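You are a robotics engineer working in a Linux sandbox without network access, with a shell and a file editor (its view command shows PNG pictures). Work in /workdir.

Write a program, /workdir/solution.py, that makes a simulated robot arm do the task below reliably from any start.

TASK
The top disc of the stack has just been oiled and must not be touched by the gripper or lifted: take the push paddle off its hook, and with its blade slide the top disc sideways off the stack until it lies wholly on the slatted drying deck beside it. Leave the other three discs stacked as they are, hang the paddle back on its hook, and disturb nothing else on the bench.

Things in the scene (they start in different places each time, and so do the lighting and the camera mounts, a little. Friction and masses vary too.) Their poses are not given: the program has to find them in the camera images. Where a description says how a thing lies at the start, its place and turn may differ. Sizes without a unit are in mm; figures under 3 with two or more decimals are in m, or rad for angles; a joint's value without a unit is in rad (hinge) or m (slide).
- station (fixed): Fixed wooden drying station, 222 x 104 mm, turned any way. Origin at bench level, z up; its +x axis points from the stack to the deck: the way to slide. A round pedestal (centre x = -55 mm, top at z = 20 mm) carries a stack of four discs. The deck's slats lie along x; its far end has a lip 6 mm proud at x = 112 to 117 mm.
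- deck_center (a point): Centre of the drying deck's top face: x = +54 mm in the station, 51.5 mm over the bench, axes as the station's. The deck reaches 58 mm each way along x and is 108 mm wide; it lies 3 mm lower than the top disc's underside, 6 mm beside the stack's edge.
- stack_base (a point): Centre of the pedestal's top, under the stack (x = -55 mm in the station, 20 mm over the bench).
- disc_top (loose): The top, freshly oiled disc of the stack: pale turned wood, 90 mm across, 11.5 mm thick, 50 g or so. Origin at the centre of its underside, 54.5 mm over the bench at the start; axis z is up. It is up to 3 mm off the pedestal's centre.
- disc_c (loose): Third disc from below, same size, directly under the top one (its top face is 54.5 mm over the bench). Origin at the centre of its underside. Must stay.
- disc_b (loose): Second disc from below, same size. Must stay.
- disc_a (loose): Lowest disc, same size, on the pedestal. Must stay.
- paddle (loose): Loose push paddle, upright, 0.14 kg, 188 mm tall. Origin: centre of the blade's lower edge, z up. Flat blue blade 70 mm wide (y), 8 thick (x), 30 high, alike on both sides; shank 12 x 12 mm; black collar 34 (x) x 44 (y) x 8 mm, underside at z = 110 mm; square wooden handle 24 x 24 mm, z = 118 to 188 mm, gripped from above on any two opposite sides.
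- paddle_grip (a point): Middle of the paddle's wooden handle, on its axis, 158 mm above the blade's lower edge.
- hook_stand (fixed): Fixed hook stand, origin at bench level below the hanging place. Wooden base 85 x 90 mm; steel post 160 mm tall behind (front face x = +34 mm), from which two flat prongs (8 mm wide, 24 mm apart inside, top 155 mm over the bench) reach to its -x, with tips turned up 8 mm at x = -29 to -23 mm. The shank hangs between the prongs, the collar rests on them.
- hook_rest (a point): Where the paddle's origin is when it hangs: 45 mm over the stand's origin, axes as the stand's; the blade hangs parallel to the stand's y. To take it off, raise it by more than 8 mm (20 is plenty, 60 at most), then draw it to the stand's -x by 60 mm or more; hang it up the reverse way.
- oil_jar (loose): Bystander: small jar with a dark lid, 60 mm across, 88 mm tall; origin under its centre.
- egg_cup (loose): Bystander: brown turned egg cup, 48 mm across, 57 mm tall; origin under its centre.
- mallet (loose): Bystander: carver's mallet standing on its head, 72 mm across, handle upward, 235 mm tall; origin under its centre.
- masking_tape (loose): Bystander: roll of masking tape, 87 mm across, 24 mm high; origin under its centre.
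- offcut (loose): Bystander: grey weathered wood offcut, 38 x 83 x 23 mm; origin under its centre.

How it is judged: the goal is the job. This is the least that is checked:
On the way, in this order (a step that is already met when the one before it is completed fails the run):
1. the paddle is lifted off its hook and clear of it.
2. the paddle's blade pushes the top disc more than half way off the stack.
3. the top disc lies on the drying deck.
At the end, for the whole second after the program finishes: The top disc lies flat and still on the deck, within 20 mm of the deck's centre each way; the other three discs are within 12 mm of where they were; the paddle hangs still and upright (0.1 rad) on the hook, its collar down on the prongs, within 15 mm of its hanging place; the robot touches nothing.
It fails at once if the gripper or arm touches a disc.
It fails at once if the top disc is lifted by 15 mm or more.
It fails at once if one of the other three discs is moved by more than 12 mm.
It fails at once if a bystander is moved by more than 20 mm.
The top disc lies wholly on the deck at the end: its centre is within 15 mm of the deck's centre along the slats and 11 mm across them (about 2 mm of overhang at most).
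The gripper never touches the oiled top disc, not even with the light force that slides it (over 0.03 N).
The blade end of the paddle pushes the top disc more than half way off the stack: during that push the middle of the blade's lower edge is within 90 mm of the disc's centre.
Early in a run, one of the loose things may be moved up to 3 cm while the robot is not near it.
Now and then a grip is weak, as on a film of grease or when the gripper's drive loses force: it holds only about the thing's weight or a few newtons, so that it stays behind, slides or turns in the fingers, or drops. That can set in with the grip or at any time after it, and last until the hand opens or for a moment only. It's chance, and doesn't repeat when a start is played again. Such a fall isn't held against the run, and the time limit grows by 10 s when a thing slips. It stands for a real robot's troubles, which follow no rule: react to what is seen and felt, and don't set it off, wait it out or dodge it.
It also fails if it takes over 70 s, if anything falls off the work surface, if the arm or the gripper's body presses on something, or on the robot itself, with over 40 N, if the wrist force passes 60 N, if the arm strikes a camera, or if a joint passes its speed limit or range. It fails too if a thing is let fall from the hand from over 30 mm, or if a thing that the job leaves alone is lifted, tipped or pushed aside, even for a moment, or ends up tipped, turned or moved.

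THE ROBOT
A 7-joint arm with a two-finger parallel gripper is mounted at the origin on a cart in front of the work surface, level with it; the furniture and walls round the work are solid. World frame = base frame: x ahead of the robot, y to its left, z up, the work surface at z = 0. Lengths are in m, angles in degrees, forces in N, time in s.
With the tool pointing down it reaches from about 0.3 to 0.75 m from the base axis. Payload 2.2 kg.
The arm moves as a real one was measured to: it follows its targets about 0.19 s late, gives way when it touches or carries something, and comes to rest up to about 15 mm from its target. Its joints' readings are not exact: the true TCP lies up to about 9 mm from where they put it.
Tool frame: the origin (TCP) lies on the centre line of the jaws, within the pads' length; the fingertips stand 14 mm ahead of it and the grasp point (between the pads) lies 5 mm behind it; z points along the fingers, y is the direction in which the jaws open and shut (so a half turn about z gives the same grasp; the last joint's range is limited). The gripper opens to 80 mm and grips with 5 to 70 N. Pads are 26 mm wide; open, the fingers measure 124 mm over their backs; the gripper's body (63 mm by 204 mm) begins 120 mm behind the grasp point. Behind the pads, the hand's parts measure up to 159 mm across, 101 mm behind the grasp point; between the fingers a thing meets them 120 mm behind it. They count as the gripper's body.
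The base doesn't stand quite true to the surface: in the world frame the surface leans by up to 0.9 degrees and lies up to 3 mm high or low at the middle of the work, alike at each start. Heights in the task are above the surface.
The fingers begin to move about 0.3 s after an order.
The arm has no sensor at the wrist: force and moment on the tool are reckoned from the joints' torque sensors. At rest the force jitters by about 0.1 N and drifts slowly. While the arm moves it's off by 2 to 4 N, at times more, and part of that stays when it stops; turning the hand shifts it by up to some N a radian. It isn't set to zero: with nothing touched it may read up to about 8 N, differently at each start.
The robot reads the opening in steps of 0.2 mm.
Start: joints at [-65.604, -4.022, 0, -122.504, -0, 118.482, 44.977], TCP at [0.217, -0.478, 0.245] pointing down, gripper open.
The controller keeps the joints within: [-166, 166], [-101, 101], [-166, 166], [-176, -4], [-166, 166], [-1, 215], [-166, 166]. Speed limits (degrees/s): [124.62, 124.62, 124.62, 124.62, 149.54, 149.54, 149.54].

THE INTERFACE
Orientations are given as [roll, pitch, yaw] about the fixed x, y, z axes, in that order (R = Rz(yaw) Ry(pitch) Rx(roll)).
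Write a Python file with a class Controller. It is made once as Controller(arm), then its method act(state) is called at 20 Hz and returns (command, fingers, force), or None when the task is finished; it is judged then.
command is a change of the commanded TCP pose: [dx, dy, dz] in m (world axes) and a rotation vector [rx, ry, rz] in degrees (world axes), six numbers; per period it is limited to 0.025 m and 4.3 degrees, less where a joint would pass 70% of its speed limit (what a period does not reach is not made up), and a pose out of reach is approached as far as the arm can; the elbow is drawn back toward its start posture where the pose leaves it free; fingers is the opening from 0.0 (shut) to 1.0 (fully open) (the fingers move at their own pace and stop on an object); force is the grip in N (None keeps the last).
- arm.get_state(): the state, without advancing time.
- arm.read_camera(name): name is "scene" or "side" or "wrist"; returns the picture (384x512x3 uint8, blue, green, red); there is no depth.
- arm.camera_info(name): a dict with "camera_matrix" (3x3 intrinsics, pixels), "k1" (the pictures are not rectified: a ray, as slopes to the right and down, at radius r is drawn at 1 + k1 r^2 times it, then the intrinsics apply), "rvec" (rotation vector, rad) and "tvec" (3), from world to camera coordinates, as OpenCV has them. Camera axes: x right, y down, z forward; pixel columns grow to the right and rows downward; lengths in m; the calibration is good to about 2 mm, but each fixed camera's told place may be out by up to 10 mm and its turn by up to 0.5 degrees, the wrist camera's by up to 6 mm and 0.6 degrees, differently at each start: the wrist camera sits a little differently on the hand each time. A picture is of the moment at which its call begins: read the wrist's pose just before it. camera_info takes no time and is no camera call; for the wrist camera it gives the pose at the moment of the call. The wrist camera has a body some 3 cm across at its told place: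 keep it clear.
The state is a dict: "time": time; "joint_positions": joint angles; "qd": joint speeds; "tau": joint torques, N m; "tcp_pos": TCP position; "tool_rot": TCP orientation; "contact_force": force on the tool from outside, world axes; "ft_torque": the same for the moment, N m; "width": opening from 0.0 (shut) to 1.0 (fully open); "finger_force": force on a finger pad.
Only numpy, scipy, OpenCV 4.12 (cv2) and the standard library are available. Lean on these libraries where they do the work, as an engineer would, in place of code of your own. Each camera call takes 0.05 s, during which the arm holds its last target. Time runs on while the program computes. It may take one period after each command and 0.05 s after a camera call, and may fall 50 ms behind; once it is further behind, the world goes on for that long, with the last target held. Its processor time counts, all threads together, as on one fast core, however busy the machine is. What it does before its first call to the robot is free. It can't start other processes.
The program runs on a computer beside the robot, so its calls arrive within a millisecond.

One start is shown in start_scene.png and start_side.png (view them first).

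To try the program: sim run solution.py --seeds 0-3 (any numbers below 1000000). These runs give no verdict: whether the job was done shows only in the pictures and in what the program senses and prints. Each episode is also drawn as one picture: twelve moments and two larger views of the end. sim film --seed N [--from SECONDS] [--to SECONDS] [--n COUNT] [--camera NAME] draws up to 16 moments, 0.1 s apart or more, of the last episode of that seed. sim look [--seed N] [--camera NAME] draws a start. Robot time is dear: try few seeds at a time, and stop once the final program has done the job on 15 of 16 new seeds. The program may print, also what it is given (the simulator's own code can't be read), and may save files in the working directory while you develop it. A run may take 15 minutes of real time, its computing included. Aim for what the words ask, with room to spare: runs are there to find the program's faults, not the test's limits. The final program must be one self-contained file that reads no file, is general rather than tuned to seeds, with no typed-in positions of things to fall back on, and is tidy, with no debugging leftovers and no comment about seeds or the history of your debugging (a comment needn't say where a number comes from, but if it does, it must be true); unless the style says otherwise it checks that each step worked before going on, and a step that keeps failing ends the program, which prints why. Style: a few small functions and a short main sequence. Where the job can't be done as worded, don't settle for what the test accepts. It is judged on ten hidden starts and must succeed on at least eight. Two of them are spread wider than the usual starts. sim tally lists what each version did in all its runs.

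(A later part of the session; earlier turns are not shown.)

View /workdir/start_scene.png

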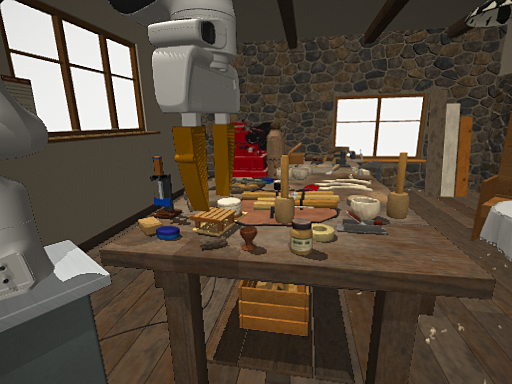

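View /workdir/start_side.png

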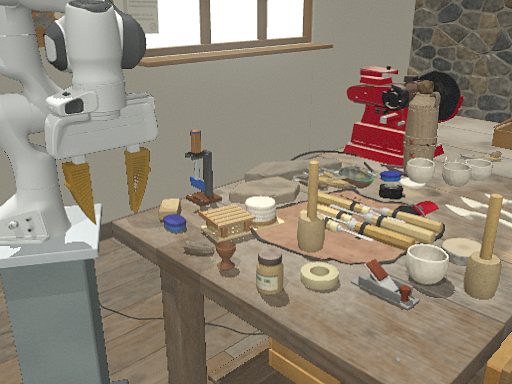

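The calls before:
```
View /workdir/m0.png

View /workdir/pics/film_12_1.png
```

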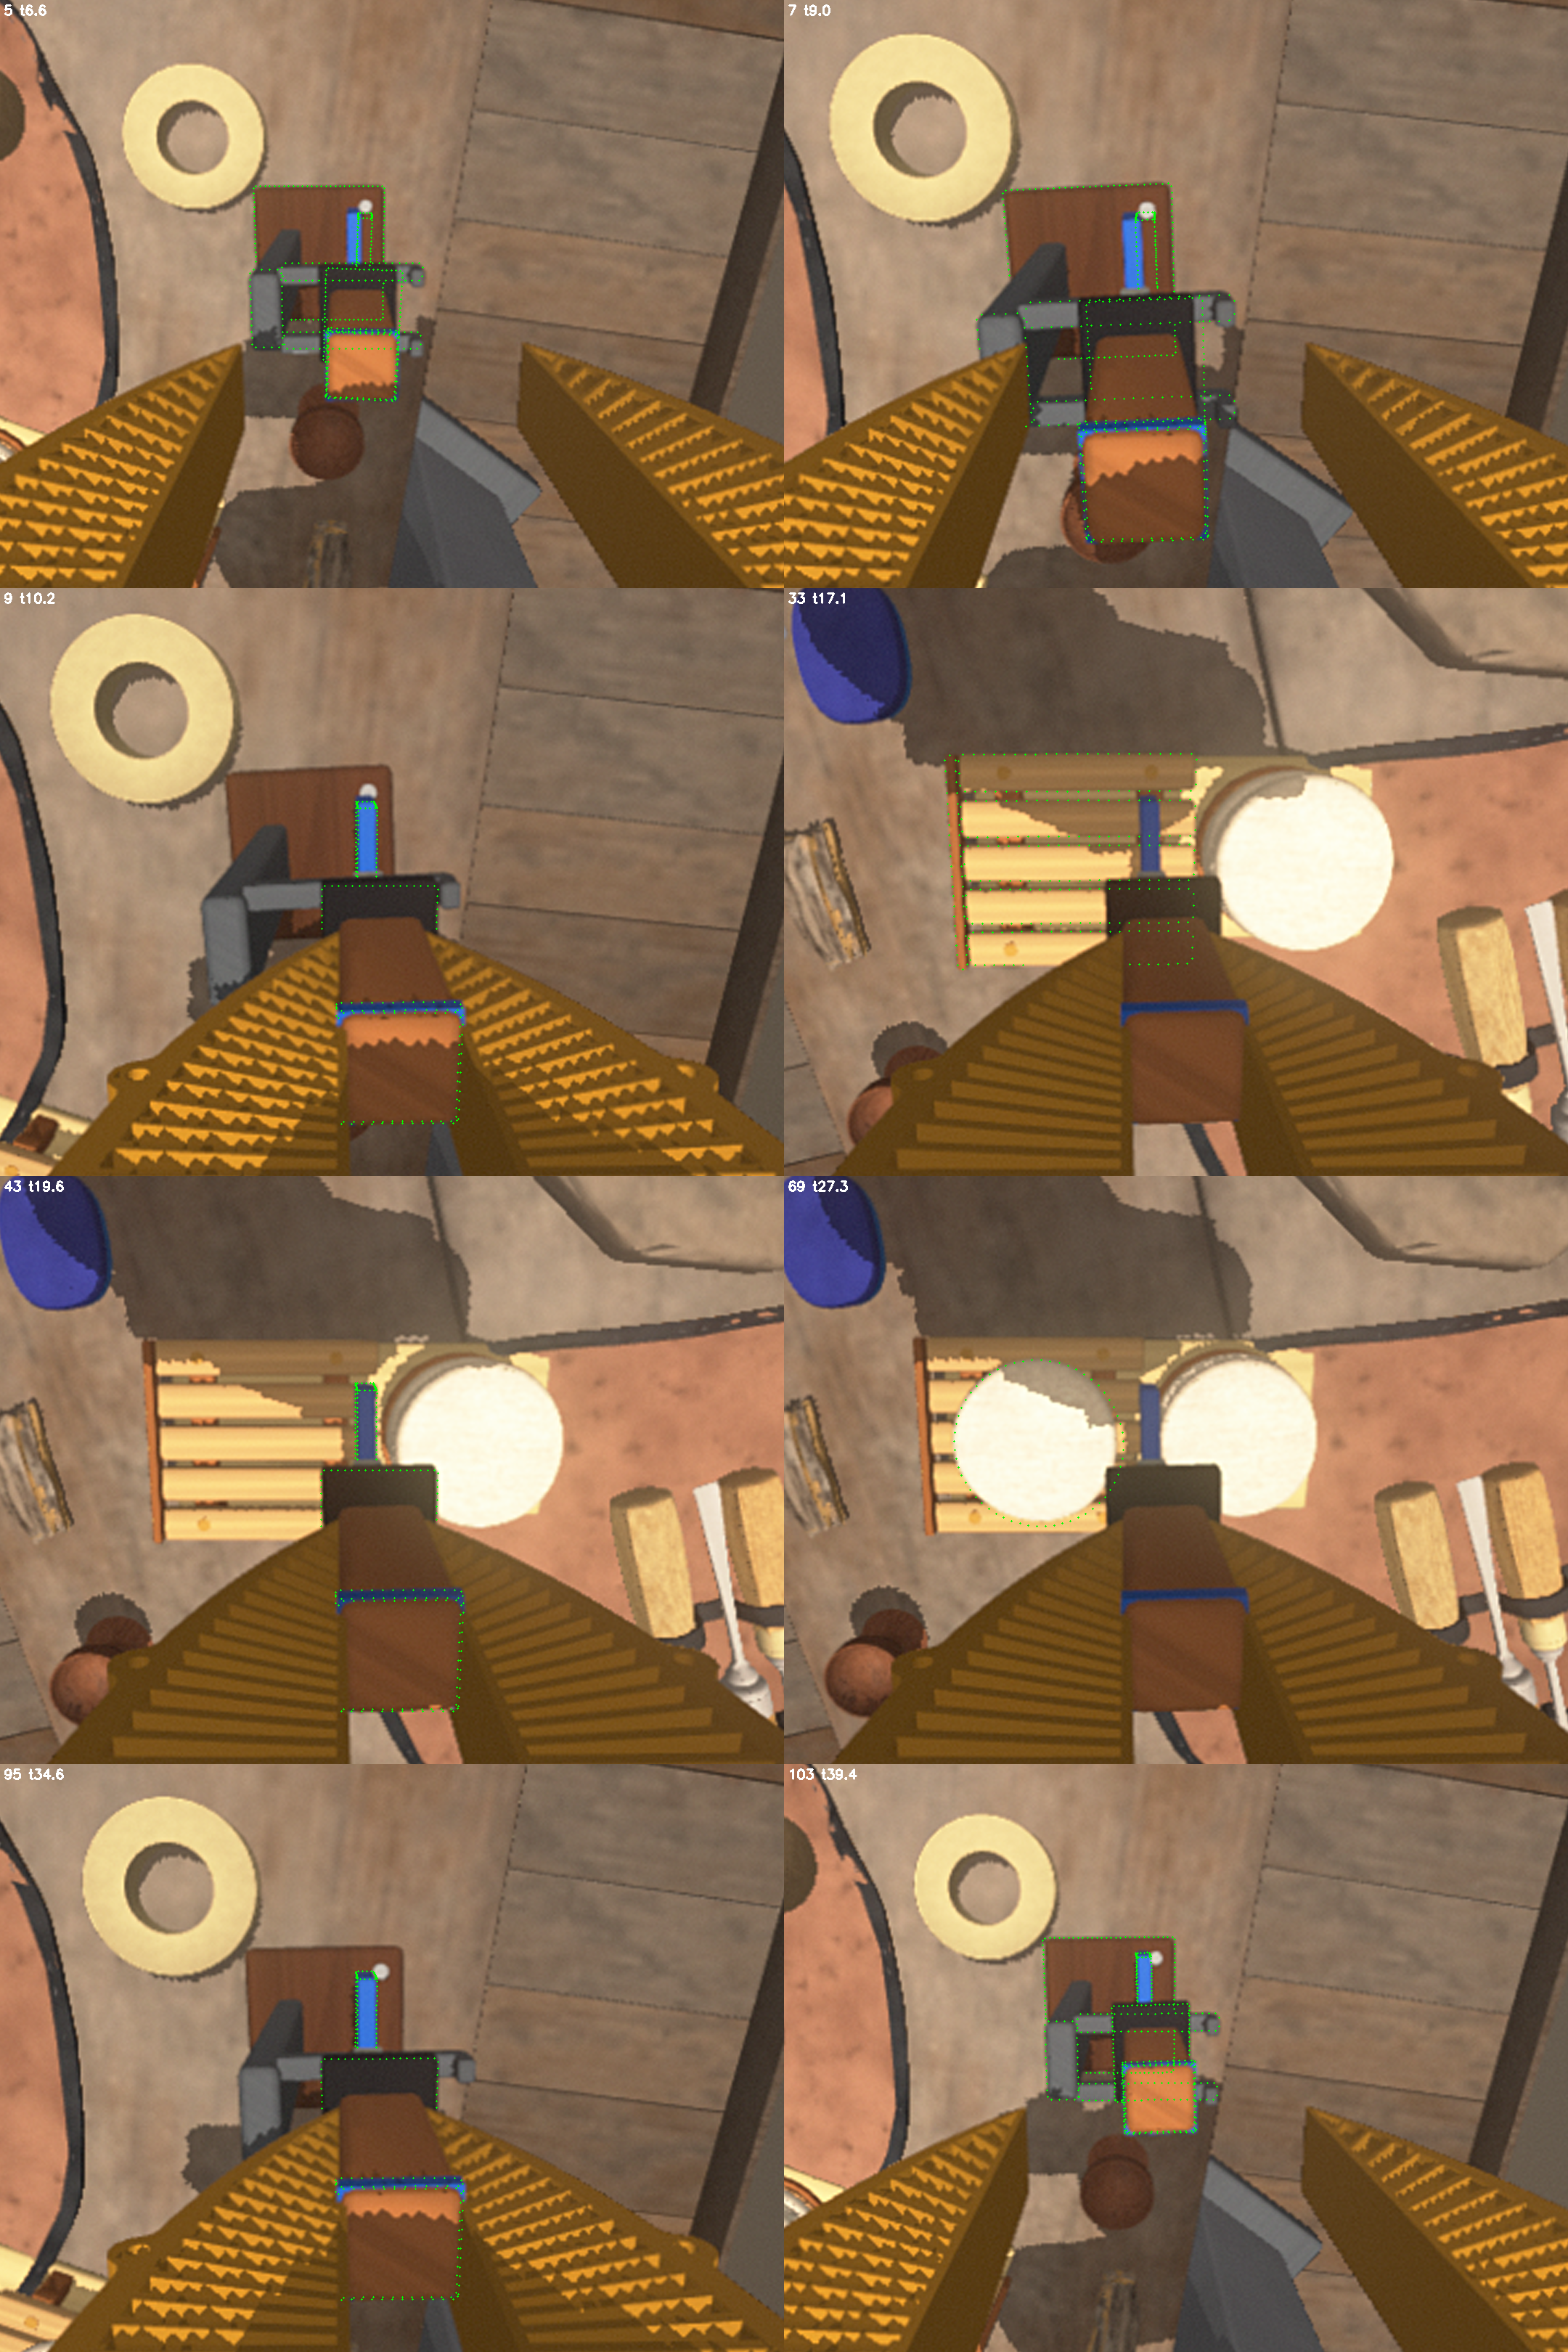

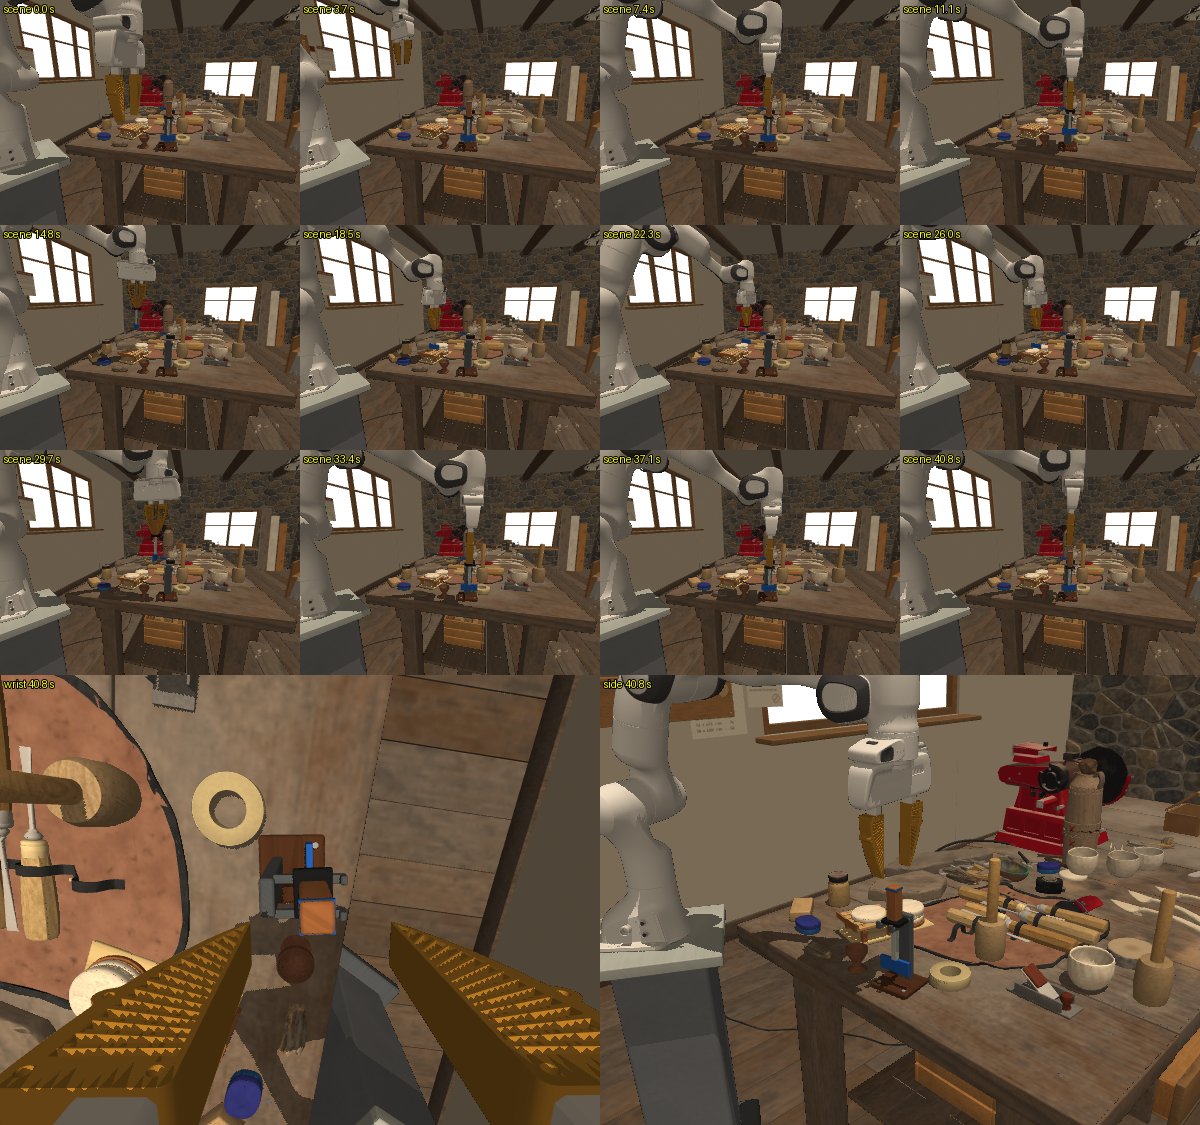

